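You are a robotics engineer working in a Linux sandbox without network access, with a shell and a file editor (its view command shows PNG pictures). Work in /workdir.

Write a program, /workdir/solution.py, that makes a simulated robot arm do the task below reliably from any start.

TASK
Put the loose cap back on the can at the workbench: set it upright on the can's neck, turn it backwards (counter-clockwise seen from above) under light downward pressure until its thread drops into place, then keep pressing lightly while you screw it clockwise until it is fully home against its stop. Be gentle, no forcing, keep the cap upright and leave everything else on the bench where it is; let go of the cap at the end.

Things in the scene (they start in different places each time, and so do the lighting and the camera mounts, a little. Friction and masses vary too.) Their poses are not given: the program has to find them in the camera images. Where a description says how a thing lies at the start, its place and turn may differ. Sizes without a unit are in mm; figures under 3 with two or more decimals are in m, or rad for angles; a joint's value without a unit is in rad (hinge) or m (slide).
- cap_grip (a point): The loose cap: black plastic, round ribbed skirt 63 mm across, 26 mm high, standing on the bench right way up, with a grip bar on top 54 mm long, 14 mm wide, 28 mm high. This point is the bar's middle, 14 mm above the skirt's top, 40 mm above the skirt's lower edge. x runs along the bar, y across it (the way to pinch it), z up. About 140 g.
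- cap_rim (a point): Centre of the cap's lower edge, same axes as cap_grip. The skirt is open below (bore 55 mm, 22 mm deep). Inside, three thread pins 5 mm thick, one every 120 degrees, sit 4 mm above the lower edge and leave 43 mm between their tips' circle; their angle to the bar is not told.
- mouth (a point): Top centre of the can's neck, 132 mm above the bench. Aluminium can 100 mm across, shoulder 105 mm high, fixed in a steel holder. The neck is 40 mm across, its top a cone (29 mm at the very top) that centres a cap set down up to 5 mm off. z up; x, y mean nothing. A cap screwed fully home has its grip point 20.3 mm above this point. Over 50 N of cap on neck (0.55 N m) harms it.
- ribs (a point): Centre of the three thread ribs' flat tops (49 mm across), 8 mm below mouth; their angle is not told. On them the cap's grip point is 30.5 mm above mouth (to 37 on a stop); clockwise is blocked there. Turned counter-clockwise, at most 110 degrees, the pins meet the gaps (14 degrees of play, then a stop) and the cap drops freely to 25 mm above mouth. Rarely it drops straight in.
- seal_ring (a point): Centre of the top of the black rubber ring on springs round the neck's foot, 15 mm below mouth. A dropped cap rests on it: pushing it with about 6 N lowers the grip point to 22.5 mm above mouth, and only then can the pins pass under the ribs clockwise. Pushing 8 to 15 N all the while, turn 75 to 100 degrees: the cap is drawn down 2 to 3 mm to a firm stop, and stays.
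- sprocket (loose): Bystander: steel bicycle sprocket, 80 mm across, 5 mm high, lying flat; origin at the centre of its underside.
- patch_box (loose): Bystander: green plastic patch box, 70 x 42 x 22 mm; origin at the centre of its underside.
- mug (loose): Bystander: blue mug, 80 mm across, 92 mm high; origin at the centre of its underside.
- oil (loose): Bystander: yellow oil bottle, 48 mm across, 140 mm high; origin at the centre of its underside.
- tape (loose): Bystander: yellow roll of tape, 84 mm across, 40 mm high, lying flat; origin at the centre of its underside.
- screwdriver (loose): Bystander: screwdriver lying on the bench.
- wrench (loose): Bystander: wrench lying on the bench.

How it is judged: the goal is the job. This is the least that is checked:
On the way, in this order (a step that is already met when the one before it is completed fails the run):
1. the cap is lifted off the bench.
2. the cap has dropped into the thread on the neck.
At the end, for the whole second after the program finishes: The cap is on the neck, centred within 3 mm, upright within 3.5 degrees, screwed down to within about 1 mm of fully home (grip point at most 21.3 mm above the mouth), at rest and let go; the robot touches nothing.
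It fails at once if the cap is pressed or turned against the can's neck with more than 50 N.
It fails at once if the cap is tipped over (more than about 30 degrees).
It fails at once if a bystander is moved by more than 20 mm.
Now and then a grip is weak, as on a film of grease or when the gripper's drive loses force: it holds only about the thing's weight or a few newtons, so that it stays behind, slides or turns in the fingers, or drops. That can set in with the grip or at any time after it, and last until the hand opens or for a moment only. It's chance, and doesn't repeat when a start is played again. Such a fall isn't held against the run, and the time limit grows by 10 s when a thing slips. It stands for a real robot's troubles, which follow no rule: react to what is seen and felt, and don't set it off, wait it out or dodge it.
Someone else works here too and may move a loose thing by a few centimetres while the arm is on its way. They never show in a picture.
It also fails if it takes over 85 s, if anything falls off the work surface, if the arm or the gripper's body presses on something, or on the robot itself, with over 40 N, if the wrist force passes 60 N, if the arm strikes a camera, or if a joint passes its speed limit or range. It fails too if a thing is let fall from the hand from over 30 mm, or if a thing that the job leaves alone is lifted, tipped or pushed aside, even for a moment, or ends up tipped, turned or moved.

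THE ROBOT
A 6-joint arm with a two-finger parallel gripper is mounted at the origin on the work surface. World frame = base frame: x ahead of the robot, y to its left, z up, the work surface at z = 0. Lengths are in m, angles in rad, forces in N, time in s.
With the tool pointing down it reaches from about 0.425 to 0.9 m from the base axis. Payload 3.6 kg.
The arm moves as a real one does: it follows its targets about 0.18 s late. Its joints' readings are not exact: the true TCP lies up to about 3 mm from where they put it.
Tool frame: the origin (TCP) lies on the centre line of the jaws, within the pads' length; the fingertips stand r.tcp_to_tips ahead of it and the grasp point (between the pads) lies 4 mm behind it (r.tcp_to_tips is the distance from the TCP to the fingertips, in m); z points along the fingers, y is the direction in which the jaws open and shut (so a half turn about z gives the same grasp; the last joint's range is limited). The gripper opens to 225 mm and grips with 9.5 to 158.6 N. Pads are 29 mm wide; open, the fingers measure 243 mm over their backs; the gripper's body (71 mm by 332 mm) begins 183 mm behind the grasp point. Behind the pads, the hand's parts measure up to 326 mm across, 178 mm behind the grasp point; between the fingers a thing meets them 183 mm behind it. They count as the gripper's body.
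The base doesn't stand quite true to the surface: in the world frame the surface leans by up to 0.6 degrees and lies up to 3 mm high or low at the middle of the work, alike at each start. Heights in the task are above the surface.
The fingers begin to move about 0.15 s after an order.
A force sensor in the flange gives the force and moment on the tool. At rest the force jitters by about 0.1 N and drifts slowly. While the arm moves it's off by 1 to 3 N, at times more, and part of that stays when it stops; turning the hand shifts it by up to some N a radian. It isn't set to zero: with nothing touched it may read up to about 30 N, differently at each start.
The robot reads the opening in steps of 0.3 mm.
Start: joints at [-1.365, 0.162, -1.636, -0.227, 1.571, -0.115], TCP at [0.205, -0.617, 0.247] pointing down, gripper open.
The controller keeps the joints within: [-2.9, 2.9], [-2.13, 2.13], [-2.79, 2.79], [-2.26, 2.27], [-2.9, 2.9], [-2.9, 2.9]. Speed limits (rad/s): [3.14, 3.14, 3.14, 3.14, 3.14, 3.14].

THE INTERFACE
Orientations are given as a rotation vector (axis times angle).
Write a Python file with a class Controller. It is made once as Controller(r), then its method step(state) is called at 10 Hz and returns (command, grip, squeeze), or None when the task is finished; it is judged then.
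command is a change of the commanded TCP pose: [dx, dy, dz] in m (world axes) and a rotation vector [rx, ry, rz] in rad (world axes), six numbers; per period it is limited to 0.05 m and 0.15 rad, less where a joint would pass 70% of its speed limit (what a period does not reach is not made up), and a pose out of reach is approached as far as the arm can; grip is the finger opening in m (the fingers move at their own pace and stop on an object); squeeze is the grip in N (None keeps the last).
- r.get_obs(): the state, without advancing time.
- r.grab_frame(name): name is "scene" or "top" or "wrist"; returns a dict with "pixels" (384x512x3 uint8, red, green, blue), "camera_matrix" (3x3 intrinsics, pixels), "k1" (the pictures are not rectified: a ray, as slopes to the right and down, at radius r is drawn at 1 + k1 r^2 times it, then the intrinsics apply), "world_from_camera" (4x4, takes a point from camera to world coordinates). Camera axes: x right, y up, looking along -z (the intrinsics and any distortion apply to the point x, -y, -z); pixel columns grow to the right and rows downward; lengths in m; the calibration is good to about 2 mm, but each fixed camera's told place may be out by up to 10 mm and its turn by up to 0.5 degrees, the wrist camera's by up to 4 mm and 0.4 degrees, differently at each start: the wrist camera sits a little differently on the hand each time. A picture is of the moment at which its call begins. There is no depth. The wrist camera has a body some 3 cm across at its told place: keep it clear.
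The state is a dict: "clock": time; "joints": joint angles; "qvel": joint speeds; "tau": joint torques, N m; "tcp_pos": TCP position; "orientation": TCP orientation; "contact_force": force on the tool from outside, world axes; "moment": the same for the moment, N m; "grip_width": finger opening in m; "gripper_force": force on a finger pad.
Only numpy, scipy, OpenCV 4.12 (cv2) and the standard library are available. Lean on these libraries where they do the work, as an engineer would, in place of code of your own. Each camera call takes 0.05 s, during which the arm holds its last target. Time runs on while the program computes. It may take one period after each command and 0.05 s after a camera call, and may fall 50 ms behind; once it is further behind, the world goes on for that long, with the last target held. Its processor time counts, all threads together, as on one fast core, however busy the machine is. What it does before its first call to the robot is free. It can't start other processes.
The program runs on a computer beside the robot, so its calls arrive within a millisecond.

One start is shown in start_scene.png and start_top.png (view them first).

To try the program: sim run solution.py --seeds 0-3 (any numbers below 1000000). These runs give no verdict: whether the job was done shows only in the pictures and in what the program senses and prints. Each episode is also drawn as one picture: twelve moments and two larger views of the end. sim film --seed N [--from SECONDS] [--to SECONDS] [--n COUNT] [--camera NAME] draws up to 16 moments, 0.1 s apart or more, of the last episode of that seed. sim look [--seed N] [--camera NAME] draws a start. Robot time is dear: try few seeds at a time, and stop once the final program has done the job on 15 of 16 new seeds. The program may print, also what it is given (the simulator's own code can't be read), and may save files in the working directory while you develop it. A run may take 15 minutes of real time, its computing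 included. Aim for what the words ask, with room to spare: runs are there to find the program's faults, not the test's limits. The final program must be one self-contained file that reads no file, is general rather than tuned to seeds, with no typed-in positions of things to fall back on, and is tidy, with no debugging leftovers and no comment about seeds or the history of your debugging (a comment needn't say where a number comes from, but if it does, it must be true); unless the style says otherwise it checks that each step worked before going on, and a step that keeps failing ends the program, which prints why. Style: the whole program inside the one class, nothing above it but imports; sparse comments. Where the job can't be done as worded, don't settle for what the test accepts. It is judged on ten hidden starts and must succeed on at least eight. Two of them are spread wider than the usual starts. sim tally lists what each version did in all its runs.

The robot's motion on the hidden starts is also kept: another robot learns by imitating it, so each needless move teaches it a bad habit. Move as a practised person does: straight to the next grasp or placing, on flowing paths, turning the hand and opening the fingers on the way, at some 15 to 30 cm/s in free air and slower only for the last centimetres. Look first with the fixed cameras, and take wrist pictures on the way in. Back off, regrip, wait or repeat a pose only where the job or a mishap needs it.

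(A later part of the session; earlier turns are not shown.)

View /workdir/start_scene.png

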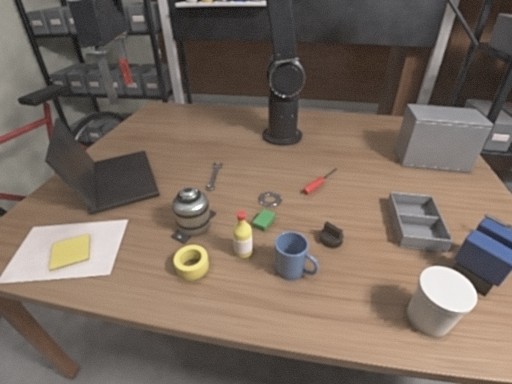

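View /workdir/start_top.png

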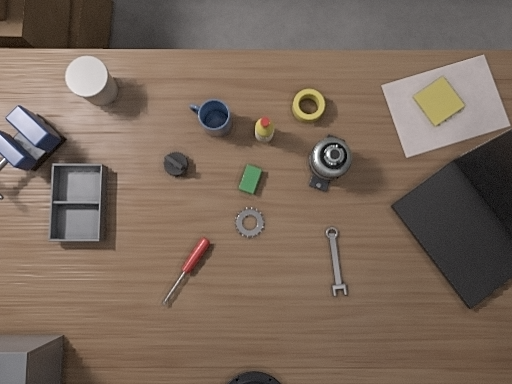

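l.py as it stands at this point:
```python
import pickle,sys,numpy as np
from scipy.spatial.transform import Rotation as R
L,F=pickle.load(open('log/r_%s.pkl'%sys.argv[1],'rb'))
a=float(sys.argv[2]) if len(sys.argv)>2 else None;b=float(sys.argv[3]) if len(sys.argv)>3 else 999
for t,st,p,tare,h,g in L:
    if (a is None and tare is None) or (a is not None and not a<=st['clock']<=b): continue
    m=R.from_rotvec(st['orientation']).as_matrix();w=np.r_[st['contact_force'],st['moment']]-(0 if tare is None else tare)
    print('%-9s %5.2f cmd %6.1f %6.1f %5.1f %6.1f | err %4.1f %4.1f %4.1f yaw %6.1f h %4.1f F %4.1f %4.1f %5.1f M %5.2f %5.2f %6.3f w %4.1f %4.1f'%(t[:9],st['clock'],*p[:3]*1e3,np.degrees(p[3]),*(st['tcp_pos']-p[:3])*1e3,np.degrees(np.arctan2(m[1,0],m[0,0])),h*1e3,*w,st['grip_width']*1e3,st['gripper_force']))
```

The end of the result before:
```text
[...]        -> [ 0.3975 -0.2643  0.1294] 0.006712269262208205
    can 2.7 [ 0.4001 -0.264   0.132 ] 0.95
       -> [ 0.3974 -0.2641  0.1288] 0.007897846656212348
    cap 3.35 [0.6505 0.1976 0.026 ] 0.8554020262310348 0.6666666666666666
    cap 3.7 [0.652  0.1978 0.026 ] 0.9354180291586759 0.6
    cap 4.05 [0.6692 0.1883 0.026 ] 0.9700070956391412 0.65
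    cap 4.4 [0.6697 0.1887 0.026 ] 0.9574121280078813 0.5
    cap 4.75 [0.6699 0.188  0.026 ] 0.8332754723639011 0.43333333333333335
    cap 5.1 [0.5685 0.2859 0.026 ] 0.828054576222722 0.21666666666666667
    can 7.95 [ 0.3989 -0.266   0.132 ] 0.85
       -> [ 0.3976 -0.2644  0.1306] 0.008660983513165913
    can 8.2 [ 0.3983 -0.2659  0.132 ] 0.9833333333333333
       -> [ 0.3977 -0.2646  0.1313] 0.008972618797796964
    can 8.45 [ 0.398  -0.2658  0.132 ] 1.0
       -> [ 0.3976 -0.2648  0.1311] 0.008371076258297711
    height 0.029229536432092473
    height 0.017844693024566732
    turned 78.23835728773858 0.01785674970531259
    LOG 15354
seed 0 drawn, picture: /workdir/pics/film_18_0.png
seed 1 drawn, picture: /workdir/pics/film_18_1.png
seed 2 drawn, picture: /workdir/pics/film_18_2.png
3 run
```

```bash
cd /workdir; python3 l.py 15352; python3 l.py 15353
```

View /workdir/pics/film_18_0.png

```text
bear_down  7.38 cmd  487.3  251.1 171.5  -19.2 | err  0.4 -0.2  2.5 yaw  -19.2 h 43.4 F  0.2 -0.0   0.1 M -0.01  0.01 -0.003 w 13.9 11.0
bear_down  7.47 cmd  487.3  251.1 170.9  -19.2 | err  0.3 -0.2  2.4 yaw  -19.2 h 42.7 F -0.1  0.0  -0.0 M  0.00 -0.01  0.003 w 13.9 11.0
bear_down  7.58 cmd  487.3  251.1 170.3  -19.2 | err  0.2 -0.2  2.2 yaw  -19.2 h 41.9 F  0.1  0.2  -0.0 M  0.01 -0.01  0.010 w 13.9 11.0
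bear_down  7.67 cmd  487.3  251.1 169.7  -19.2 | err  0.1 -0.2  2.2 yaw  -19.2 h 41.3 F -0.3  0.1   0.1 M  0.03 -0.00  0.018 w 13.9 11.0
bear_down  7.78 cmd  487.3  251.1 169.1  -19.2 | err  0.1 -0.2  2.1 yaw  -19.2 h 40.6 F -0.1  0.3   0.1 M  0.01 -0.02  0.005 w 13.9 11.0
bear_down  7.88 cmd  487.3  251.1 168.5  -19.2 | err  0.1 -0.2  2.1 yaw  -19.2 h 40.0 F  0.0  0.4   0.2 M  0.01 -0.01 -0.002 w 13.9 11.0
bear_down  7.97 cmd  487.3  251.1 167.9  -19.2 | err  0.1 -0.3  2.1 yaw  -19.2 h 39.4 F -0.4 -0.0   0.1 M  0.01 -0.01  0.004 w 13.9 11.0
bear_down  8.07 cmd  487.3  251.1 167.3  -19.2 | err  0.0 -0.2  2.1 yaw  -19.2 h 38.8 F  0.0  0.5   0.2 M  0.03 -0.02  0.027 w 13.9 11.0
bear_down  8.18 cmd  487.3  251.1 166.7  -19.2 | err  0.1 -0.2  2.1 yaw  -19.2 h 38.2 F -0.2  0.3   0.3 M -0.01 -0.01  0.014 w 13.9 11.0
bear_down  8.28 cmd  487.3  251.1 166.1  -19.2 | err  0.1 -0.2  2.1 yaw  -19.2 h 37.6 F -0.2  0.1   0.3 M  0.01 -0.00  0.000 w 13.9 11.0
bear_down  8.38 cmd  487.3  251.1 165.5  -19.2 | err  0.1 -0.2  2.1 yaw  -19.2 h 37.0 F -0.3 -0.3   0.1 M  0.00  0.01  0.017 w 13.9 11.0
bear_down  8.47 cmd  487.3  251.1 164.9  -19.2 | err  0.1 -0.2  2.1 yaw  -19.2 h 36.4 F -0.5 -0.2   0.6 M -0.01  0.01  0.008 w 13.9 11.0
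bear_down  8.57 cmd  487.3  251.1 164.3  -19.2 | err  0.0 -0.2  2.0 yaw  -19.2 h 35.7 F -0.3 -0.1   0.1 M -0.00  0.01  0.003 w 13.9 11.0
bear_down  8.68 cmd  487.3  251.1 163.7  -19.2 | err  0.0 -0.3  2.1 yaw  -19.2 h 35.2 F -0.4 -0.3   0.1 M  0.02  0.01  0.024 w 13.9 11.0
bear_down  8.78 cmd  487.3  251.1 163.1  -19.2 | err  0.0 -0.2  2.1 yaw  -19.2 h 34.6 F  0.3 -0.1   0.2 M  0.01 -0.01  0.006 w 13.9 11.0
bear_down  8.88 cmd  487.3  251.1 162.5  -19.2 | err  0.1 -0.3  2.1 yaw  -19.2 h 34.0 F -0.4 -0.1  -0.1 M  0.02 -0.01  0.010 w 13.9 11.0
bear_down  8.97 cmd  487.3  251.1 161.9  -19.2 | err  0.0 -0.3  2.0 yaw  -19.2 h 33.4 F -0.4 -0.5   0.5 M  0.02 -0.00 -0.003 w 13.9 11.0
bear_down  9.07 cmd  487.3  251.1 161.3  -19.2 | err  0.1 -0.2  2.1 yaw  -19.2 h 32.8 F -0.5 -0.3   0.4 M  0.00 -0.02  0.010 w 13.9 11.0
bear_down  9.18 cmd  487.3  251.1 161.7  -19.2 | err  0.2 -0.2  1.2 yaw  -19.2 h 32.3 F -1.4 -0.5   3.6 M -0.10  0.29  0.005 w 13.9 11.0
turn_back  9.28 cmd  487.2  251.1 161.7  -17.8 | err  0.6 -0.1  1.0 yaw  -19.2 h 32.2 F -2.1 -0.5   6.8 M -0.22  0.59  0.012 w 13.9 11.0
turn_back  9.38 cmd  487.2  251.1 161.7  -14.9 | err  0.7 -0.0  1.1 yaw  -19.2 h 32.2 F -1.3 -0.4   6.7 M -0.16  0.29 -0.005 w 13.9 11.0
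turn_back  9.47 cmd  487.2  251.1 161.7  -11.5 | err  0.7 -0.0  1.1 yaw  -18.8 h 32.2 F -0.7 -1.2   6.8 M -0.32  0.09 -0.056 w 13.9 11.0
turn_back  9.57 cmd  487.2  251.1 161.6   -8.0 | err  0.7 -0.0  1.1 yaw  -16.8 h 32.2 F -1.1 -0.9   5.9 M -0.26  0.21 -0.031 w 13.9 11.0
turn_back  9.68 cmd  487.2  251.0 161.7   -4.6 | err  0.7  0.0  1.0 yaw  -14.0 h 32.2 F -1.1 -2.2   7.4 M -0.37  0.16 -0.055 w 13.9 11.0
turn_back  9.78 cmd  487.2  251.0 161.6   -1.1 | err  0.7  0.0  1.2 yaw  -10.8 h 32.2 F -1.4 -1.5   5.3 M -0.32  0.02 -0.035 w 13.9 11.0
turn_back  9.88 cmd  487.1  251.0 161.6    2.3 | err  0.7  0.1  1.1 yaw   -7.4 h 32.2 F -2.4 -1.9   6.6 M -0.44  0.13 -0.056 w 13.9 11.0
turn_back  9.97 cmd  487.1  250.9 161.6    5.7 | err  0.7  0.1  1.1 yaw   -4.0 h 32.1 F -3.6 -2.2   6.2 M -0.45  0.19 -0.052 w 13.9 11.0
turn_back 10.07 cmd  487.1  250.9 161.6    9.2 | err  0.7  0.2  1.2 yaw   -0.6 h 32.1 F -2.5 -2.2   6.2 M -0.48  0.07 -0.063 w 13.9 11.0
turn_back 10.18 cmd  487.1  250.9 161.5   12.6 | err  0.7  0.2  1.2 yaw    2.8 h 32.1 F -2.3 -2.5   5.2 M -0.37 -0.10 -0.061 w 13.9 11.0
turn_back 10.28 cmd  487.1  250.8 161.5   16.0 | err  0.7  0.2  1.2 yaw    6.3 h 32.2 F -3.5 -4.6   6.4 M -0.59  0.05 -0.083 w 13.9 11.0
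turn_back 10.38 cmd  487.1  250.7 161.5   19.5 | err  0.7  0.3  1.3 yaw    9.7 h 32.2 F -3.0 -4.7   6.1 M -0.53  0.05 -0.078 w 13.9 11.0
turn_back 10.47 cmd  487.0  250.7 161.6   22.9 | err  0.7  0.4  1.0 yaw   13.2 h 32.0 F -4.3 -4.4   8.3 M -0.57  0.71 -0.090 w 13.9 11.0
turn_back 10.57 cmd  487.0  250.5 161.6   26.4 | err  0.6  0.4  0.7 yaw   16.6 h 31.8 F -4.4 -6.6   8.5 M -1.05  0.41 -0.105 w 13.9 11.0
turn_back 10.68 cmd  487.0  250.5 161.3   29.8 | err  0.5  0.4  0.9 yaw   20.0 h 31.7 F -2.4 -4.9   2.5 M -0.14 -0.31 -0.036 w 13.9 11.0
turn_back 10.78 cmd  487.2  250.5 160.7   29.8 | err  0.0  0.3  1.3 yaw   23.5 h 31.5 F  0.2 -5.1   0.6 M  0.06 -1.64 -0.062 w 13.9 11.0
bear_down 10.88 cmd  487.5  250.5 160.1   29.8 | err -0.3  0.3  1.7 yaw   26.7 h 31.3 F  0.0 -5.3   0.0 M  0.06 -1.35 -0.061 w 13.9 11.0
bear_down 10.97 cmd  487.6  250.5 159.5   29.8 | err -0.4  0.3  2.2 yaw   28.4 h 31.2 F -0.9 -5.8   0.4 M -0.03 -0.87 -0.056 w 13.9 11.0
bear_down 11.07 cmd  487.7  250.5 158.9   29.8 | err -0.4  0.3  2.2 yaw   29.2 h 30.5 F -1.3 -5.0   0.1 M  0.11 -0.84 -0.049 w 13.9 11.0
bear_down 11.18 cmd  487.8  250.5 158.3   29.8 | err -0.5  0.3  2.1 yaw   29.6 h 29.9 F -1.9 -5.2   0.2 M  0.09 -0.76 -0.029 w 13.9 11.0
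bear_down 11.28 cmd  487.9  250.5 157.7   29.8 | err -0.5  0.3  2.0 yaw   29.7 h 29.2 F -2.2 -5.3   0.5 M  0.06 -0.65 -0.049 w 13.9 11.0
bear_down 11.38 cmd  487.9  250.5 157.1   29.8 | err -0.6  0.4  2.0 yaw   29.8 h 28.6 F -2.2 -5.8   0.2 M  0.01 -0.55 -0.050 w 13.9 11.0
bear_down 11.47 cmd  488.0  250.5 156.5   29.8 | err -0.6  0.4  1.9 yaw   29.8 h 27.9 F -2.2 -5.7  -0.3 M -0.06 -0.42 -0.042 w 13.9 11.0
bear_down 11.57 cmd  488.0  250.5 155.9   29.8 | err -0.5  0.4  2.0 yaw   29.8 h 27.3 F -2.6 -5.7   0.4 M -0.14 -0.31 -0.049 w 13.9 11.0
bear_down 11.68 cmd  487.9  250.5 156.3   29.8 | err -0.4  0.5  1.1 yaw   29.9 h 26.8 F -4.6 -6.5   3.5 M -0.35  0.49 -0.073 w 13.9 11.0
bear_down 11.78 cmd  487.9  250.4 155.9   29.8 | err -0.3  0.5  1.0 yaw   29.9 h 26.3 F -4.6 -6.3   3.8 M -0.40  0.60 -0.071 w 13.9 11.0
bear_down 11.88 cmd  487.8  250.4 155.7   29.8 | err -0.2  0.6  1.1 yaw   29.9 h 26.2 F -5.4 -5.7   3.8 M -0.24  0.75 -0.068 w 13.9 11.0
bear_down 11.97 cmd  487.7  250.4 155.4   29.8 | err  0.1  0.3  1.3 yaw   29.8 h 26.2 F -4.1 -5.0   3.8 M  0.19  0.47 -0.074 w 13.9 11.0
bear_down 12.07 cmd  487.7  250.5 155.2   29.8 | err  0.3  0.1  1.3 yaw   29.8 h 26.0 F -4.0 -3.6   4.1 M  0.55  0.38 -0.061 w 13.9 11.0
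bear_down 12.18 cmd  487.6  250.6 155.0   29.8 | err  0.4 -0.1  1.4 yaw   29.8 h 25.8 F -3.9 -3.2   4.4 M  0.82  0.33 -0.069 w 13.9 11.0
bear_down 12.28 cmd  487.6  250.7 154.8   29.8 | err  0.4 -0.3  1.3 yaw   29.8 h 25.6 F -3.8 -2.7   4.7 M  0.95  0.22 -0.066 w 13.9 11.0
bear_down 12.38 cmd  487.6  250.9 154.6   29.8 | err  0.4 -0.4  1.3 yaw   29.8 h 25.3 F -3.6 -2.3   4.9 M  1.02  0.13 -0.066 w 13.9 11.0
bear_down 12.47 cmd  487.6  251.1 154.4   29.8 | err  0.4 -0.6  1.3 yaw   29.8 h 25.1 F -3.6 -2.2   5.7 M  1.05  0.05 -0.049 w 13.9 11.0
bear_down 12.57 cmd  487.5  251.2 154.2   29.8 | err  0.4 -0.7  1.2 yaw   29.8 h 24.9 F -3.2 -2.1   5.9 M  1.09  0.04 -0.056 w 13.9 11.0
bear_down 12.68 cmd  487.5  251.4 154.0   29.8 | err  0.4 -0.9  1.2 yaw   29.8 h 24.6 F -3.4 -2.3   5.9 M  1.08  0.08 -0.053 w 13.9 11.0
bear_down 12.78 cmd  487.5  251.5 153.9   29.8 | err  0.5 -1.1  1.1 yaw   29.8 h 24.4 F -3.5 -2.1   6.1 M  1.08  0.10 -0.037 w 13.9 11.0
bear_down 12.88 cmd  487.5  251.7 153.7   29.8 | err  0.5 -1.2  1.0 yaw   29.8 h 24.2 F -3.8 -2.1   6.6 M  1.04  0.23 -0.029 w 13.9 11.0
bear_down 12.97 cmd  487.4  251.8 153.5   29.8 | err  0.6 -1.4  1.0 yaw   29.8 h 24.0 F -3.9 -2.5   6.8 M  1.01  0.39 -0.033 w 13.9 11.0
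bear_down 13.07 cmd  487.4  252.0 153.4   29.8 | err  0.7 -1.5  1.0 yaw   29.8 h 23.8 F -4.1 -2.6   6.8 M  0.96  0.47 -0.056 w 13.9 11.0
bear_down 13.18 cmd  487.3  252.1 153.2   29.8 | err  0.8 -1.7  0.9 yaw   29.8 h 23.6 F -4.6 -2.6   7.3 M  0.93  0.56 -0.069 w 13.9 11.0
bear_down 13.28 cmd  487.2  252.3 153.1   29.8 | err  0.8 -1.8  0.9 yaw   29.8 h 23.4 F -4.8 -2.7   7.2 M  0.92  0.62 -0.054 w 13.9 11.0
bear_down 13.38 cmd  487.1  252.4 153.0   29.8 | err  1.0 -1.9  0.9 yaw   29.8 h 23.3 F -4.8 -2.8   7.6 M  0.91  0.68 -0.049 w 13.9 11.0
bear_down 13.47 cmd  487.0  252.6 152.8   29.8 | err  1.1 -2.1  0.9 yaw   29.8 h 23.2 F -5.2 -2.9   7.8 M  0.90  0.69 -0.033 w 13.9 11.0
bear_down 13.57 cmd  486.9  252.7 152.7   29.8 | err  1.2 -2.2  0.9 yaw   29.8 h 23.0 F -5.0 -2.9   7.7 M  0.90  0.68 -0.049 w 13.9 11.0
bear_down 13.68 cmd  486.8  252.8 152.6   29.8 | err  1.3 -2.3  1.0 yaw   29.8 h 22.9 F -5.1 -2.7   8.1 M  0.89  0.69 -0.056 w 13.9 11.0
bear_down 13.78 cmd  486.7  253.0 152.4   29.8 | err  1.4 -2.5  0.9 yaw   29.8 h 22.8 F -5.0 -2.8   8.2 M  0.89  0.65 -0.050 w 13.9 11.0
bear_down 13.88 cmd  486.6  253.1 152.3   29.8 | err  1.5 -2.6  1.0 yaw   29.8 h 22.7 F -5.0 -2.7   8.4 M  0.90  0.67 -0.057 w 13.9 11.0
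bear_down 13.97 cmd  486.5  253.2 152.2   29.8 | err  1.6 -2.7  1.0 yaw   29.8 h 22.6 F -5.3 -2.7   8.8 M  0.92  0.64 -0.057 w 13.9 11.0
bear_down 14.07 cmd  486.4  253.4 152.1   29.8 | err  1.6 -2.9  1.0 yaw   29.8 h 22.5 F -4.8 -2.6   8.6 M  0.91  0.64 -0.054 w 13.9 11.0
bear_down 14.18 cmd  486.3  253.5 152.0   29.8 | err  1.8 -3.1  1.0 yaw   29.8 h 22.4 F -5.1 -2.5   8.7 M  0.93  0.65 -0.040 w 13.9 11.0
bear_down 14.28 cmd  486.2  253.5 151.9   29.8 | err  1.7 -3.0  1.0 yaw   29.8 h 22.4 F -4.1 -4.5   8.8 M  0.26  0.35 -0.056 w 13.9 11.0
bear_down 14.38 cmd  486.2  253.5 151.8   29.8 | err  1.7 -2.9  1.1 yaw   29.8 h 22.3 F -3.4 -6.5   8.9 M -0.51  0.06 -0.053 w 13.9 11.0
bear_down 14.47 cmd  486.2  253.4 151.7   29.8 | err  1.7 -2.8  1.1 yaw   29.8 h 22.2 F -3.1 -7.0   8.9 M -0.66 -0.03 -0.082 w 13.9 11.0
bear_down 14.57 cmd  486.2  253.3 151.6   29.8 | err  1.7 -2.7  1.1 yaw   29.8 h 22.1 F -3.2 -7.0   9.2 M -0.68 -0.03 -0.083 w 13.9 11.0
bear_down 14.68 cmd  486.2  253.2 151.5   29.8 | err  1.7 -2.6  1.1 yaw   29.8 h 22.0 F -3.1 -7.0   9.0 M -0.66 -0.05 -0.069 w 13.9 11.0
bear_down 14.78 cmd  486.2  253.2 151.4   29.8 | err  1.7 -2.5  1.1 yaw   29.8 h 21.9 F -2.9 -7.0   9.1 M -0.65 -0.05 -0.063 w 13.9 11.0
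bear_down 14.88 cmd  486.3  253.1 151.3   29.8 | err  1.7 -2.4  1.2 yaw   29.8 h 21.9 F -2.9 -7.0   9.1 M -0.65 -0.09 -0.070 w 13.9 11.0
bear_down 14.97 cmd  486.3  253.0 151.2   29.8 | err  1.7 -2.4  1.2 yaw   29.8 h 21.8 F -2.9 -6.8   9.3 M -0.65 -0.11 -0.061 w 13.9 11.0
bear_down 15.07 cmd  486.3  252.9 151.1   29.8 | err  1.6 -2.3  1.2 yaw   29.8 h 21.7 F -2.8 -6.9   9.5 M -0.63 -0.14 -0.071 w 13.9 11.0
bear_down 15.18 cmd  486.3  252.9 151.0   29.8 | err  1.6 -2.2  1.2 yaw   29.8 h 21.6 F -2.8 -6.8   9.7 M -0.63 -0.14 -0.069 w 13.9 11.0
bear_down 15.28 cmd  486.3  252.8 150.9   29.8 | err  1.6 -2.1  1.2 yaw   29.8 h 21.6 F -2.7 -7.0   9.6 M -0.63 -0.15 -0.071 w 13.9 11.0
bear_down 15.38 cmd  486.3  252.7 150.8   29.8 | err  1.6 -2.1  1.2 yaw   29.8 h 21.5 F -2.7 -7.0   9.7 M -0.63 -0.17 -0.069 w 13.9 11.0
bear_down 15.47 cmd  486.4  252.6 150.7   29.8 | err  1.6 -2.0  1.3 yaw   29.8 h 21.4 F -2.7 -7.0   9.6 M -0.62 -0.14 -0.063 w 13.9 11.0
bear_down 15.57 cmd  486.4  252.5 150.7   29.8 | err  1.5 -1.9  1.3 yaw   29.8 h 21.4 F -2.8 -7.1  10.1 M -0.64 -0.16 -0.085 w 13.9 11.0
bear_down 15.68 cmd  486.4  252.5 150.6   29.8 | err  1.5 -1.8  1.3 yaw   29.8 h 21.3 F -2.4 -7.0  10.0 M -0.64 -0.18 -0.075 w 13.9 11.0
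bear_down 15.78 cmd  486.4  252.4 150.5   29.8 | err  1.5 -1.8  1.3 yaw   29.8 h 21.3 F -2.6 -6.9   9.8 M -0.62 -0.19 -0.088 w 13.9 11.0
bear_down 15.88 cmd  486.4  252.3 150.4   29.8 | err  1.5 -1.7  1.3 yaw   29.8 h 21.2 F -2.6 -6.9  10.2 M -0.62 -0.20 -0.066 w 13.9 11.0
bear_down 15.97 cmd  486.5  252.2 150.4   29.8 | err  1.4 -1.6  1.3 yaw   29.8 h 21.1 F -2.7 -6.6  10.1 M -0.61 -0.21 -0.077 w 13.9 11.0
bear_down 16.07 cmd  486.5  252.2 150.3   29.8 | err  1.4 -1.5  1.3 yaw   29.8 h 21.0 F -2.7 -6.8  10.3 M -0.62 -0.21 -0.081 w 13.9 11.0
bear_down 16.18 cmd  486.5  252.1 150.2   29.8 | err  1.4 -1.5  1.3 yaw   29.8 h 21.0 F -2.7 -6.8  10.3 M -0.62 -0.19 -0.076 w 13.9 11.0
bear_down 16.27 cmd  486.5  252.0 150.2   29.8 | err  1.4 -1.4  1.3 yaw   29.8 h 20.9 F -2.6 -6.9  10.4 M -0.63 -0.20 -0.074 w 13.9 11.0
bear_down 16.38 cmd  486.6  251.9 150.1   29.8 | err  1.4 -1.3  1.4 yaw   29.8 h 20.9 F -2.8 -7.0  10.3 M -0.61 -0.20 -0.058 w 13.9 11.0
bear_down 16.48 cmd  486.6  251.9 150.0   29.8 | err  1.3 -1.2  1.4 yaw   29.8 h 20.8 F -2.6 -6.6  10.4 M -0.63 -0.22 -0.059 w 13.9 11.0
bear_down 16.57 cmd  486.6  251.8 150.0   29.8 | err  1.3 -1.2  1.3 yaw   29.8 h 20.7 F -2.6 -6.8  10.5 M -0.63 -0.22 -0.055 w 13.9 11.0
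screw     16.68 cmd  486.6  251.7 150.1   28.4 | err  1.3 -1.1  1.3 yaw   29.8 h 20.7 F -3.2 -7.0  11.8 M -0.73  0.03 -0.071 w 13.9 11.0
screw     16.77 cmd  486.6  251.6 150.1   26.9 | err  1.3 -0.9  1.2 yaw   29.8 h 20.7 F -3.7 -7.2  12.5 M -0.76  0.19 -0.083 w 13.9 11.0
screw     16.88 cmd  486.6  251.5 150.1   25.5 | err  1.3 -0.9  1.1 yaw   29.3 h 20.7 F -2.5 -7.0  12.2 M -0.68 -0.10  0.149 w 13.9 10.9
screw     16.98 cmd  486.6  251.5 150.2   24.1 | err  1.3 -0.8  1.1 yaw   28.1 h 20.7 F -3.5 -6.2  12.0 M -0.37 -0.01  0.159 w 13.9 11.0
screw     17.07 cmd  486.6  251.5 150.2   22.6 | err  1.3 -0.8  1.1 yaw   26.8 h 20.7 F -2.8 -5.8  12.4 M -0.32  0.03  0.155 w 13.9 11.0
screw     17.18 cmd  486.6  251.4 150.2   21.2 | err  1.3 -0.8  1.1 yaw   25.4 h 20.7 F -3.2 -5.3  12.2 M -0.32  0.01  0.158 w 13.9 11.0
screw     17.27 cmd  486.6  251.4 150.2   19.8 | err  1.3 -0.7  1.1 yaw   24.0 h 20.7 F -2.8 -5.6  12.0 M -0.39  0.02  0.148 w 13.9 11.0
screw     17.38 cmd  486.6  251.4 150.2   18.3 | err  1.4 -0.7  1.1 yaw   22.6 h 20.7 F -3.1 -5.6  11.5 M -0.39  0.02  0.151 w 13.9 11.0
screw     17.48 cmd  486.6  251.4 150.3   16.9 | err  1.3 -0.7  1.0 yaw   21.1 h 20.7 F -2.8 -4.9  11.4 M -0.38  0.05  0.167 w 13.9 11.0
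screw     17.57 cmd  486.6  251.3 150.3   15.5 | err  1.3 -0.7  1.0 yaw   19.7 h 20.7 F -3.4 -4.5  11.2 M -0.35  0.05  0.186 w 13.9 11.0
screw     17.68 cmd  486.6  251.3 150.3   14.0 | err  1.3 -0.7  1.0 yaw   18.3 h 20.7 F -3.6 -4.3  11.7 M -0.35  0.05  0.154 w 13.9 11.0
screw     17.77 cmd  486.6  251.3 150.3   12.6 | err  1.3 -0.7  1.0 yaw   16.8 h 20.7 F -3.2 -4.1  11.8 M -0.33  0.05  0.169 w 13.9 11.0
screw     17.88 cmd  486.6  251.3 150.3   11.2 | err  1.3 -0.6  0.9 yaw   15.4 h 20.7 F -2.7 -3.9  11.6 M -0.32  0.06  0.181 w 13.9 11.0
screw     17.98 cmd  486.6  251.3 150.4    9.7 | err  1.4 -0.6  0.9 yaw   14.0 h 20.7 F -3.1 -3.7  12.5 M -0.29  0.06  0.167 w 13.9 11.0
screw     18.07 cmd  486.6  251.3 150.4    8.3 | err  1.3 -0.6  0.9 yaw   12.6 h 20.7 F -2.6 -3.4  12.3 M -0.30  0.08  0.178 w 13.9 11.0
screw     18.18 cmd  486.6  251.3 150.4    6.9 | err  1.3 -0.6  0.9 yaw   11.1 h 20.7 F -2.7 -3.9  11.4 M -0.29  0.06  0.175 w 13.9 11.0
screw     18.27 cmd  486.6  251.3 150.4    5.4 | err  1.3 -0.6  0.9 yaw    9.7 h 20.7 F -2.8 -3.8  12.0 M -0.27  0.07  0.176 w 13.9 11.0
< truncated lines 111-224 >
... 14.10 cmd  583.9 -274.1 156.1   -6.4 | err  0.5  0.6  0.7 yaw   -6.3 h 27.9 F -2.3 -0.3   4.4 M -0.46  0.61 -0.032 w 13.9 11.0
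bear_down 14.20 cmd  583.9 -274.2 156.1   -6.4 | err  0.5  0.6  0.7 yaw   -6.3 h 27.8 F -0.4 -0.4   4.5 M -0.46  0.09 -0.025 w 13.9 11.0
bear_down 14.30 cmd  583.9 -274.3 156.0   -6.4 | err  0.5  0.8  0.7 yaw   -6.3 h 27.7 F -0.2 -0.8   4.5 M -0.60 -0.09 -0.047 w 13.9 11.0
bear_down 14.40 cmd  583.9 -274.3 156.0   -6.4 | err  0.5  0.9  0.7 yaw   -6.3 h 27.7 F -0.3 -0.8   4.6 M -0.60 -0.08 -0.044 w 13.9 11.0
bear_down 14.50 cmd  583.9 -274.4 155.9   -6.4 | err  0.5  0.9  0.7 yaw   -6.3 h 27.7 F -0.5 -0.6   4.4 M -0.56 -0.06 -0.044 w 13.9 11.0
bear_down 14.60 cmd  584.0 -274.3 155.8   -6.4 | err  0.3  0.7  0.8 yaw   -6.3 h 27.7 F  0.9  2.3   4.3 M  0.57 -0.52 -0.020 w 13.9 11.0
bear_down 14.70 cmd  584.1 -274.2 155.7   -6.4 | err  0.1  0.3  0.9 yaw   -6.3 h 27.7 F  1.7  3.5   4.5 M  1.00 -0.67 -0.004 w 13.9 11.0
bear_down 14.80 cmd  584.3 -274.0 155.7   -6.4 | err -0.2  0.1  0.5 yaw   -6.3 h 27.2 F  2.3  3.0   4.9 M  0.86 -1.05  0.003 w 13.9 11.0
turn_back 14.90 cmd  584.3 -273.8 155.6   -5.0 | err -0.2 -0.3  0.4 yaw   -6.4 h 27.1 F  0.2  4.1   5.0 M  1.23 -0.24 -0.006 w 13.9 11.0
turn_back 15.00 cmd  584.3 -273.7 155.6   -2.1 | err -0.2 -0.5  0.4 yaw   -6.3 h 27.0 F -0.2  3.6   5.3 M  1.09 -0.07 -0.016 w 13.9 11.0
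turn_back 15.10 cmd  584.3 -273.7 155.6    1.3 | err -0.0 -0.6  0.5 yaw   -5.4 h 27.1 F -0.9  0.3   5.4 M  0.14  0.05 -0.101 w 13.9 11.0
turn_back 15.20 cmd  584.3 -273.7 155.5    4.8 | err  0.0 -0.7  0.7 yaw   -3.5 h 27.2 F -0.5  0.5   4.1 M  0.04 -0.09 -0.099 w 13.9 11.0
turn_back 15.30 cmd  584.5 -273.6 155.4    8.2 | err -0.0 -0.8  0.8 yaw   -0.7 h 27.2 F  1.1  3.6   3.6 M  0.68 -0.79 -0.175 w 13.9 11.0
turn_back 15.40 cmd  584.7 -273.4 155.3    8.8 | err  0.1 -0.7  1.0 yaw    2.5 h 27.3 F  3.9  4.0   4.1 M  0.88 -1.28 -0.417 w 14.1 11.2
turn_back 15.50 cmd  584.8 -273.3 155.3   11.9 | err -0.0 -0.9  1.1 yaw    5.6 h 27.4 F  2.6  3.9   5.2 M  0.71 -1.02 -0.472 w 15.5 11.9
bear_down 15.60 cmd  585.0 -273.2 155.2   11.9 | err -0.2 -1.0  1.1 yaw    7.7 h 27.3 F  1.8  3.7   4.2 M  0.73 -0.96 -0.488 w 16.3 12.3
turn_back 15.70 cmd  585.1 -273.0 155.2   16.1 | err -0.2 -1.2  1.0 yaw    9.8 h 27.3 F  0.5  4.3   6.5 M  1.01 -0.50 -0.546 w 17.2 13.0
screw     15.80 cmd  585.2 -272.9 155.0   14.7 | err -0.3 -1.3  1.1 yaw   11.3 h 27.1 F  2.1  4.8   5.4 M  0.78 -1.06 -0.542 w 18.0 13.0
screw     15.90 cmd  585.5 -272.8 154.8   13.2 | err -0.4 -1.5  1.1 yaw   13.5 h 27.0 F  3.1  4.7   5.1 M  0.75 -1.42 -0.583 w 18.8 13.9
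screw     16.00 cmd  585.7 -272.6 154.8   11.8 | err -0.7 -1.6  1.0 yaw   14.2 h 26.8 F  2.9  5.0   7.5 M  0.94 -1.43 -0.584 w 19.4 13.8
screw     16.10 cmd  585.8 -272.4 154.7   10.4 | err -0.7 -1.9  1.0 yaw   14.1 h 26.7 F  0.5  5.9   8.8 M  1.28 -0.65 -0.526 w 19.1 13.6
screw     16.20 cmd  585.9 -272.2 154.7    9.0 | err -0.7 -2.1  0.9 yaw   13.0 h 26.6 F -0.3  6.2   9.8 M  1.25 -0.45 -0.392 w 18.8 11.9
screw     16.30 cmd  586.0 -272.0 154.6    7.5 | err -0.8 -2.3  0.8 yaw   11.7 h 26.5 F  0.8  6.4   8.8 M  1.21 -0.59 -0.229 w 18.3 10.4
screw     16.40 cmd  586.0 -271.8 154.5    6.1 | err -0.9 -2.5  0.8 yaw   10.3 h 26.4 F  0.5  6.0   7.3 M  1.32 -0.44 -0.181 w 17.7  9.9
screw     16.50 cmd  586.0 -271.6 154.4    4.7 | err -0.8 -2.8  0.8 yaw    8.8 h 26.3 F -1.8  6.4   7.5 M  1.57  0.46 -0.175 w 17.2  9.9
screw     16.60 cmd  585.8 -271.3 154.3    3.2 | err -0.7 -3.1  0.8 yaw    7.4 h 26.2 F -4.1  6.8   7.2 M  1.71  1.19 -0.150 w 16.3 10.1
screw     16.70 cmd  585.6 -271.1 154.3    1.8 | err -0.7 -3.2  0.8 yaw    5.9 h 26.1 F -2.4  5.6   8.2 M  1.28  0.69 -0.170 w 15.8 10.4
screw     16.80 cmd  585.5 -270.9 154.2    0.4 | err -0.8 -3.2  0.5 yaw    4.5 h 25.7 F -2.4  3.9   7.7 M  0.81  0.68 -0.161 w 15.2 10.5
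screw     16.90 cmd  585.5 -270.9 154.1   -1.1 | err -0.8 -3.3  0.5 yaw    3.0 h 25.6 F -1.3  3.2   8.0 M  0.63  0.38 -0.105 w 14.7 10.6
screw     17.00 cmd  585.5 -270.8 154.0   -2.5 | err -0.9 -3.3  0.4 yaw    1.6 h 25.4 F -0.7  2.3   8.1 M  0.29  0.12 -0.078 w 14.1 10.9
screw     17.10 cmd  585.5 -270.8 153.9   -3.9 | err -0.9 -3.2  0.4 yaw    0.2 h 25.3 F -0.7  1.5   7.0 M -0.01  0.05  0.125 w 13.9 11.0
screw     17.20 cmd  585.5 -270.8 153.8   -5.4 | err -0.9 -3.2  0.4 yaw   -1.2 h 25.2 F -0.5  1.5   6.7 M -0.03  0.04  0.121 w 13.9 11.0
screw     17.30 cmd  585.5 -270.8 153.7   -6.8 | err -1.0 -3.2  0.4 yaw   -2.7 h 25.2 F -0.4  0.8   7.1 M -0.02  0.05  0.102 w 13.9 11.0
screw     17.40 cmd  585.5 -270.8 153.6   -8.2 | err -0.9 -3.2  0.5 yaw   -4.1 h 25.1 F -0.4  0.4   6.9 M -0.01  0.07  0.118 w 13.9 11.0
screw     17.50 cmd  585.5 -270.8 153.5   -9.7 | err -0.9 -3.2  0.6 yaw   -5.5 h 25.1 F -0.2  0.9   7.1 M  0.01  0.07  0.120 w 13.9 11.0
screw     17.60 cmd  585.5 -270.8 153.4  -11.1 | err -0.9 -3.3  0.6 yaw   -7.0 h 25.1 F -0.6  0.7   7.6 M  0.01  0.09  0.114 w 13.9 11.0
screw     17.70 cmd  585.5 -270.8 153.3  -12.5 | err -0.9 -3.3  0.7 yaw   -8.4 h 25.0 F -0.2  1.3   6.9 M  0.05  0.08  0.126 w 13.9 11.0
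screw     17.80 cmd  585.5 -270.8 153.2  -14.0 | err -0.9 -3.2  0.8 yaw   -9.8 h 25.0 F -0.6  0.6   7.5 M  0.02  0.08  0.119 w 13.9 11.0
screw     17.90 cmd  585.5 -270.8 153.1  -15.4 | err -0.9 -3.3  0.8 yaw  -11.3 h 25.0 F -0.0  0.7   7.5 M  0.02  0.09  0.128 w 13.9 11.0
screw     18.00 cmd  585.5 -270.8 153.0  -16.8 | err -0.9 -3.3  0.9 yaw  -12.7 h 25.0 F -0.6  0.2   7.7 M  0.05  0.10  0.118 w 13.9 11.0
screw     18.10 cmd  585.5 -270.8 152.9  -18.3 | err -0.9 -3.3  1.0 yaw  -14.1 h 24.9 F  0.1 -0.0   7.6 M  0.04  0.09  0.132 w 13.9 11.0
screw     18.20 cmd  585.5 -270.8 152.9  -19.7 | err -0.8 -3.3  1.1 yaw  -15.6 h 25.0 F  0.0 -0.2   8.0 M  0.06  0.10  0.133 w 13.9 11.0
screw     18.30 cmd  585.5 -270.8 152.7  -21.1 | err -0.8 -3.3  1.1 yaw  -17.0 h 24.9 F  0.1 -0.1   7.4 M  0.02  0.02  0.115 w 13.9 11.0
screw     18.40 cmd  585.5 -270.8 152.7  -22.6 | err -0.8 -3.3  1.2 yaw  -18.4 h 24.9 F  0.2 -0.7   7.6 M  0.08  0.10  0.127 w 13.9 11.0
screw     18.50 cmd  585.5 -270.8 152.6  -24.0 | err -0.8 -3.3  1.3 yaw  -19.9 h 24.9 F -0.8 -0.5   8.1 M  0.07  0.11  0.121 w 13.9 11.0
screw     18.60 cmd  585.5 -270.8 152.5  -25.4 | err -0.8 -3.3  1.3 yaw  -21.3 h 24.8 F -0.7 -0.6   7.6 M  0.09  0.10  0.131 w 13.9 11.0
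screw     18.70 cmd  585.5 -270.8 152.4  -26.9 | err -0.8 -3.3  1.4 yaw  -22.7 h 24.9 F -0.2 -1.1   7.9 M  0.09  0.09  0.127 w 13.9 11.0
screw     18.80 cmd  585.5 -270.8 152.3  -28.3 | err -0.8 -3.4  1.5 yaw  -24.2 h 24.8 F -0.2 -0.9   7.7 M  0.11  0.10  0.133 w 13.9 11.0
screw     18.90 cmd  585.5 -270.8 152.3  -29.7 | err -0.8 -3.3  1.5 yaw  -25.6 h 24.8 F -0.4 -1.6   8.3 M  0.09  0.10  0.134 w 13.9 11.0
screw     19.00 cmd  585.5 -270.8 152.2  -31.2 | err -0.7 -3.4  1.6 yaw  -27.0 h 24.8 F -0.6 -1.2   7.5 M  0.10  0.10  0.136 w 13.9 11.0
screw     19.10 cmd  585.5 -270.8 152.1  -32.6 | err -0.7 -3.4  1.6 yaw  -28.5 h 24.8 F -0.5 -1.2   7.5 M  0.10  0.12  0.127 w 13.9 11.0
screw     19.20 cmd  585.5 -270.8 152.0  -34.0 | err -0.7 -3.4  1.6 yaw  -29.9 h 24.7 F -0.9 -1.7   8.0 M  0.10  0.13  0.144 w 13.9 11.0
screw     19.30 cmd  585.5 -270.8 151.9  -35.5 | err -0.7 -3.4  1.8 yaw  -31.3 h 24.7 F -0.5 -1.9   7.4 M  0.09  0.15  0.135 w 13.9 11.0
screw     19.40 cmd  585.5 -270.8 151.8  -36.9 | err -0.7 -3.4  1.6 yaw  -32.8 h 24.4 F -0.1 -2.5   7.8 M  0.07  0.08  0.143 w 13.9 11.0
screw     19.50 cmd  585.5 -270.8 151.8  -38.3 | err -0.7 -3.4  1.4 yaw  -34.2 h 24.2 F -0.9 -1.6   8.7 M  0.16  0.18  0.160 w 13.9 11.0
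screw     19.60 cmd  585.5 -270.8 151.7  -39.7 | err -0.6 -3.4  1.4 yaw  -35.6 h 24.2 F -1.1 -2.1   8.9 M  0.19  0.18  0.157 w 13.9 11.0
screw     19.70 cmd  585.5 -270.8 151.7  -41.2 | err -0.6 -3.5  1.4 yaw  -37.0 h 24.2 F -1.6 -2.6   8.9 M  0.19  0.17  0.177 w 13.9 11.0
screw     19.80 cmd  585.5 -270.8 151.6  -42.6 | err -0.5 -3.5  1.6 yaw  -38.5 h 24.2 F -0.4 -2.9   8.5 M  0.18  0.18  0.168 w 13.9 11.0
screw     19.90 cmd  585.5 -270.8 151.5  -44.0 | err -0.5 -3.5  1.6 yaw  -39.9 h 24.2 F -1.3 -2.2   8.2 M  0.17  0.19  0.153 w 13.9 11.0
screw     20.00 cmd  585.5 -270.8 151.5  -45.5 | err -0.4 -3.6  1.7 yaw  -41.3 h 24.2 F -1.4 -2.4   8.4 M  0.18  0.24  0.173 w 13.9 11.0
screw     20.10 cmd  585.5 -270.8 151.4  -46.9 | err -0.4 -3.6  1.7 yaw  -42.8 h 24.1 F -1.5 -2.4   8.4 M  0.04  0.06  0.181 w 13.9 11.0
screw     20.20 cmd  585.5 -270.8 151.4  -48.3 | err -0.5 -3.5  1.5 yaw  -44.2 h 23.9 F -0.7 -2.5   9.3 M -0.03 -0.07  0.170 w 13.9 11.0
screw     20.30 cmd  585.5 -270.8 151.3  -49.8 | err -0.6 -3.4  1.5 yaw  -45.6 h 23.8 F -1.1 -3.2   8.3 M  0.03  0.02  0.188 w 13.9 11.0
screw     20.40 cmd  585.5 -270.8 151.2  -51.2 | err -0.6 -3.5  1.5 yaw  -47.1 h 23.8 F -1.3 -3.2   8.6 M  0.10  0.07  0.192 w 13.9 11.0
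screw     20.50 cmd  585.5 -270.8 151.2  -52.6 | err -0.6 -3.4  1.5 yaw  -48.5 h 23.8 F -1.0 -3.1   8.8 M  0.11  0.10  0.180 w 13.9 11.0
screw     20.60 cmd  585.5 -270.8 151.1  -54.1 | err -0.6 -3.4  1.6 yaw  -49.9 h 23.7 F -1.7 -3.7   8.9 M  0.12  0.10  0.191 w 13.9 11.0
screw     20.70 cmd  585.5 -270.8 151.1  -55.5 | err -0.6 -3.4  1.6 yaw  -51.4 h 23.7 F -1.1 -3.5   9.6 M  0.13  0.12  0.201 w 13.9 11.0
screw     20.80 cmd  585.5 -270.8 151.0  -56.9 | err -0.6 -3.4  1.6 yaw  -52.8 h 23.7 F -1.7 -4.0   9.0 M  0.15  0.14  0.190 w 13.9 11.0
screw     20.90 cmd  585.5 -270.8 150.9  -58.4 | err -0.6 -3.4  1.7 yaw  -54.2 h 23.7 F -2.0 -4.7   8.6 M  0.17  0.13  0.195 w 13.9 11.0
screw     21.00 cmd  585.5 -270.8 150.9  -59.8 | err -0.6 -3.5  1.7 yaw  -55.7 h 23.7 F -1.7 -3.3   9.2 M  0.15  0.14  0.193 w 13.9 11.0
screw     21.10 cmd  585.5 -270.8 150.9  -61.2 | err -0.6 -3.5  1.8 yaw  -57.1 h 23.7 F -1.7 -3.9   9.1 M  0.17  0.12  0.210 w 13.9 11.0
screw     21.20 cmd  585.5 -270.8 150.8  -62.7 | err -0.6 -3.5  1.8 yaw  -58.5 h 23.7 F -1.9 -3.6   8.5 M  0.17  0.11  0.208 w 13.9 11.0
screw     21.30 cmd  585.5 -270.8 150.8  -64.1 | err -0.6 -3.5  1.9 yaw  -60.0 h 23.6 F -1.8 -3.8   9.2 M  0.16  0.11  0.209 w 13.9 11.0
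screw     21.40 cmd  585.5 -270.8 150.7  -65.5 | err -0.6 -3.4  1.9 yaw  -61.4 h 23.6 F -2.5 -4.4   9.4 M  0.15  0.16  0.224 w 13.9 11.0
screw     21.50 cmd  585.5 -270.8 150.7  -67.0 | err -0.6 -3.5  1.9 yaw  -62.8 h 23.6 F -2.7 -4.1   9.0 M  0.19  0.12  0.218 w 13.9 11.0
screw     21.60 cmd  585.5 -270.8 150.6  -68.4 | err -0.5 -3.5  1.7 yaw  -64.3 h 23.3 F -2.6 -4.8   9.4 M  0.12  0.02  0.235 w 13.9 11.0
screw     21.70 cmd  585.5 -270.8 150.6  -69.8 | err -0.5 -3.5  1.5 yaw  -65.7 h 23.1 F -2.3 -4.5  10.1 M  0.18  0.04  0.237 w 13.9 11.0
screw     21.80 cmd  585.5 -270.8 150.6  -71.3 | err -0.5 -3.5  1.5 yaw  -67.1 h 23.1 F -2.0 -4.0  10.2 M  0.21  0.07  0.233 w 13.9 11.0
screw     21.90 cmd  585.5 -270.8 150.6  -72.7 | err -0.5 -3.5  1.5 yaw  -68.6 h 23.1 F -3.1 -4.8  10.0 M  0.19  0.02  0.251 w 13.9 11.0
screw     22.00 cmd  585.5 -270.8 150.5  -74.1 | err -0.4 -3.5  1.6 yaw  -70.0 h 23.1 F -2.8 -4.7   9.4 M  0.19  0.05  0.250 w 13.9 11.0
screw     22.10 cmd  585.5 -270.8 150.5  -75.6 | err -0.5 -3.5  1.6 yaw  -71.4 h 23.1 F -2.5 -4.2   9.9 M  0.18  0.06  0.248 w 13.9 11.0
screw     22.20 cmd  585.5 -270.8 150.5  -77.0 | err -0.4 -3.5  1.6 yaw  -72.9 h 23.1 F -2.8 -4.8  10.0 M  0.22  0.07  0.277 w 13.9 11.0
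screw     22.30 cmd  585.5 -270.8 150.4  -78.4 | err -0.4 -3.6  1.6 yaw  -74.3 h 23.1 F -2.5 -4.8  10.0 M  0.19  0.05  0.261 w 13.9 11.0
screw     22.40 cmd  585.5 -270.8 150.4  -79.9 | err -0.4 -3.6  1.7 yaw  -75.7 h 23.1 F -3.3 -4.5   9.9 M  0.16  0.04  0.264 w 13.9 11.0
screw     22.50 cmd  585.5 -270.8 150.4  -81.3 | err -0.3 -3.6  1.7 yaw  -77.2 h 23.1 F -3.6 -5.2  10.1 M  0.18  0.03  0.255 w 13.9 11.0
screw     22.60 cmd  585.5 -270.8 150.4  -82.7 | err -0.3 -3.6  1.7 yaw  -78.6 h 23.1 F -3.3 -4.4  10.3 M  0.19  0.04  0.266 w 13.9 11.0
screw     22.70 cmd  585.5 -270.8 150.3  -84.2 | err -0.3 -3.6  1.7 yaw  -80.0 h 23.1 F -3.6 -5.7   9.9 M  0.18  0.04  0.292 w 13.9 11.0
screw     22.80 cmd  585.5 -270.8 150.3  -85.6 | err -0.3 -3.6  1.7 yaw  -81.5 h 23.1 F -3.7 -4.8   9.9 M  0.18  0.04  0.271 w 13.9 11.0
screw     22.90 cmd  585.5 -270.8 150.3  -87.0 | err -0.3 -3.6  1.8 yaw  -82.9 h 23.1 F -3.2 -5.0  10.1 M  0.19  0.05  0.267 w 13.9 11.0
screw     23.00 cmd  585.5 -270.8 150.3  -88.5 | err -0.3 -3.7  1.8 yaw  -84.3 h 23.1 F -3.9 -5.0  10.2 M  0.20  0.04  0.265 w 13.9 11.0
screw     23.10 cmd  585.5 -270.8 150.2  -89.9 | err -0.2 -3.7  1.9 yaw  -85.7 h 23.1 F -4.5 -4.8   9.2 M  0.20  0.05  0.286 w 13.9 11.0
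screw     23.20 cmd  585.5 -270.8 150.2  -89.9 | err -0.2 -3.7  1.9 yaw  -87.2 h 23.1 F -3.5 -5.2   9.7 M  0.17  0.04  0.304 w 13.9 11.0
screw     23.30 cmd  585.5 -270.8 150.2  -89.9 | err -0.2 -3.7  1.9 yaw  -88.5 h 23.1 F -4.1 -5.1  10.2 M  0.20  0.03  0.285 w 13.9 11.0
screw     23.40 cmd  585.5 -270.8 150.1  -89.9 | err -0.2 -3.7  1.9 yaw  -89.2 h 23.1 F -4.4 -5.5   9.8 M  0.21  0.05  0.295 w 13.9 11.0
screw     23.50 cmd  585.5 -270.8 150.1  -89.9 | err -0.1 -3.8  1.9 yaw  -89.5 h 23.1 F -4.5 -5.3   9.7 M  0.24  0.08  0.302 w 13.9 11.0
screw     23.60 cmd  585.5 -270.8 150.2  -89.9 | err -0.2 -3.7  1.7 yaw  -89.6 h 23.0 F -4.3 -5.6  12.5 M  0.07 -0.00  0.306 w 13.9 11.0
screw     23.70 cmd  585.5 -270.8 150.2  -89.9 | err -0.1 -3.7  1.7 yaw  -89.6 h 23.0 F -4.5 -5.4  12.7 M  0.10  0.11  0.328 w 13.9 11.0
let_go    23.80 cmd  585.5 -270.8 150.2  -89.9 | err -0.2 -3.7  1.7 yaw  -89.6 h 23.0 F -4.4 -5.5  12.9 M  0.07  0.12  0.325 w 13.9 11.0
let_go    23.90 cmd  585.5 -270.8 150.2  -89.9 | err -0.2 -3.7  1.7 yaw  -89.6 h 23.0 F -4.4 -5.6  12.9 M  0.05  0.12  0.313 w 13.9 11.0
let_go    24.00 cmd  585.5 -270.8 150.2  -89.9 | err -0.5 -3.5  1.1 yaw  -89.6 h 22.4 F -3.7 -5.0   0.7 M -0.04 -0.12  0.148 w 16.9  0.0
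let_go    24.10 cmd  585.5 -270.8 150.2  -89.9 | err -0.9 -3.0  0.4 yaw  -89.8 h 21.6 F -4.4 -6.4   0.8 M -0.02 -0.12  0.168 w 28.5  0.0
let_go    24.20 cmd  585.5 -270.8 157.2  -89.9 | err -0.5 -2.1 -6.7 yaw  -89.8 h 21.6 F -4.0 -5.7   1.7 M  0.00 -0.10  0.157 w 40.7  0.0
let_go    24.30 cmd  585.5 -270.8 171.2  -89.9 | err -0.1 -1.3 -20.7 yaw  -89.8 h 21.6 F -3.6 -5.8   1.5 M -0.00 -0.11  0.126 w 43.5  0.0
let_go    24.40 cmd  585.5 -270.8 183.9  -89.9 | err -2.6  1.1 -34.9 yaw  -89.8 h 20.0 F -4.1 -5.7  -4.3 M  0.04 -0.05  0.151 w 44.0  0.0
let_go    24.50 cmd  585.5 -270.8 193.0  -89.9 | err -3.4  1.9 -36.5 yaw  -89.8 h 27.5 F -2.1 -5.8  -0.9 M  0.03 -0.13  0.135 w 44.0  0.0
let_go    24.60 cmd  585.5 -270.8 198.6  -89.9 | err -1.9  1.2 -28.9 yaw  -89.8 h 40.7 F -4.4 -5.7   1.3 M -0.01 -0.18  0.149 w 44.0  0.0
let_go    24.70 cmd  585.5 -270.8 200.2  -89.9 | err -1.6  1.1 -19.8 yaw  -89.8 h 51.5 F -3.8 -4.4   0.5 M  0.03 -0.13  0.136 w 44.0  0.0
let_go    24.80 cmd  585.5 -270.8 200.2  -89.9 | err -0.9  0.7 -10.4 yaw  -89.8 h 60.9 F -3.4 -5.2   1.1 M -0.00 -0.14  0.136 w 44.0  0.0
          24.90 cmd  585.5 -270.8 200.2  -89.9 | err -0.3  0.4 -4.4 yaw  -89.8 h 66.9 F -3.4 -5.4   1.1 M  0.02 -0.14  0.147 w 44.0  0.0
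```

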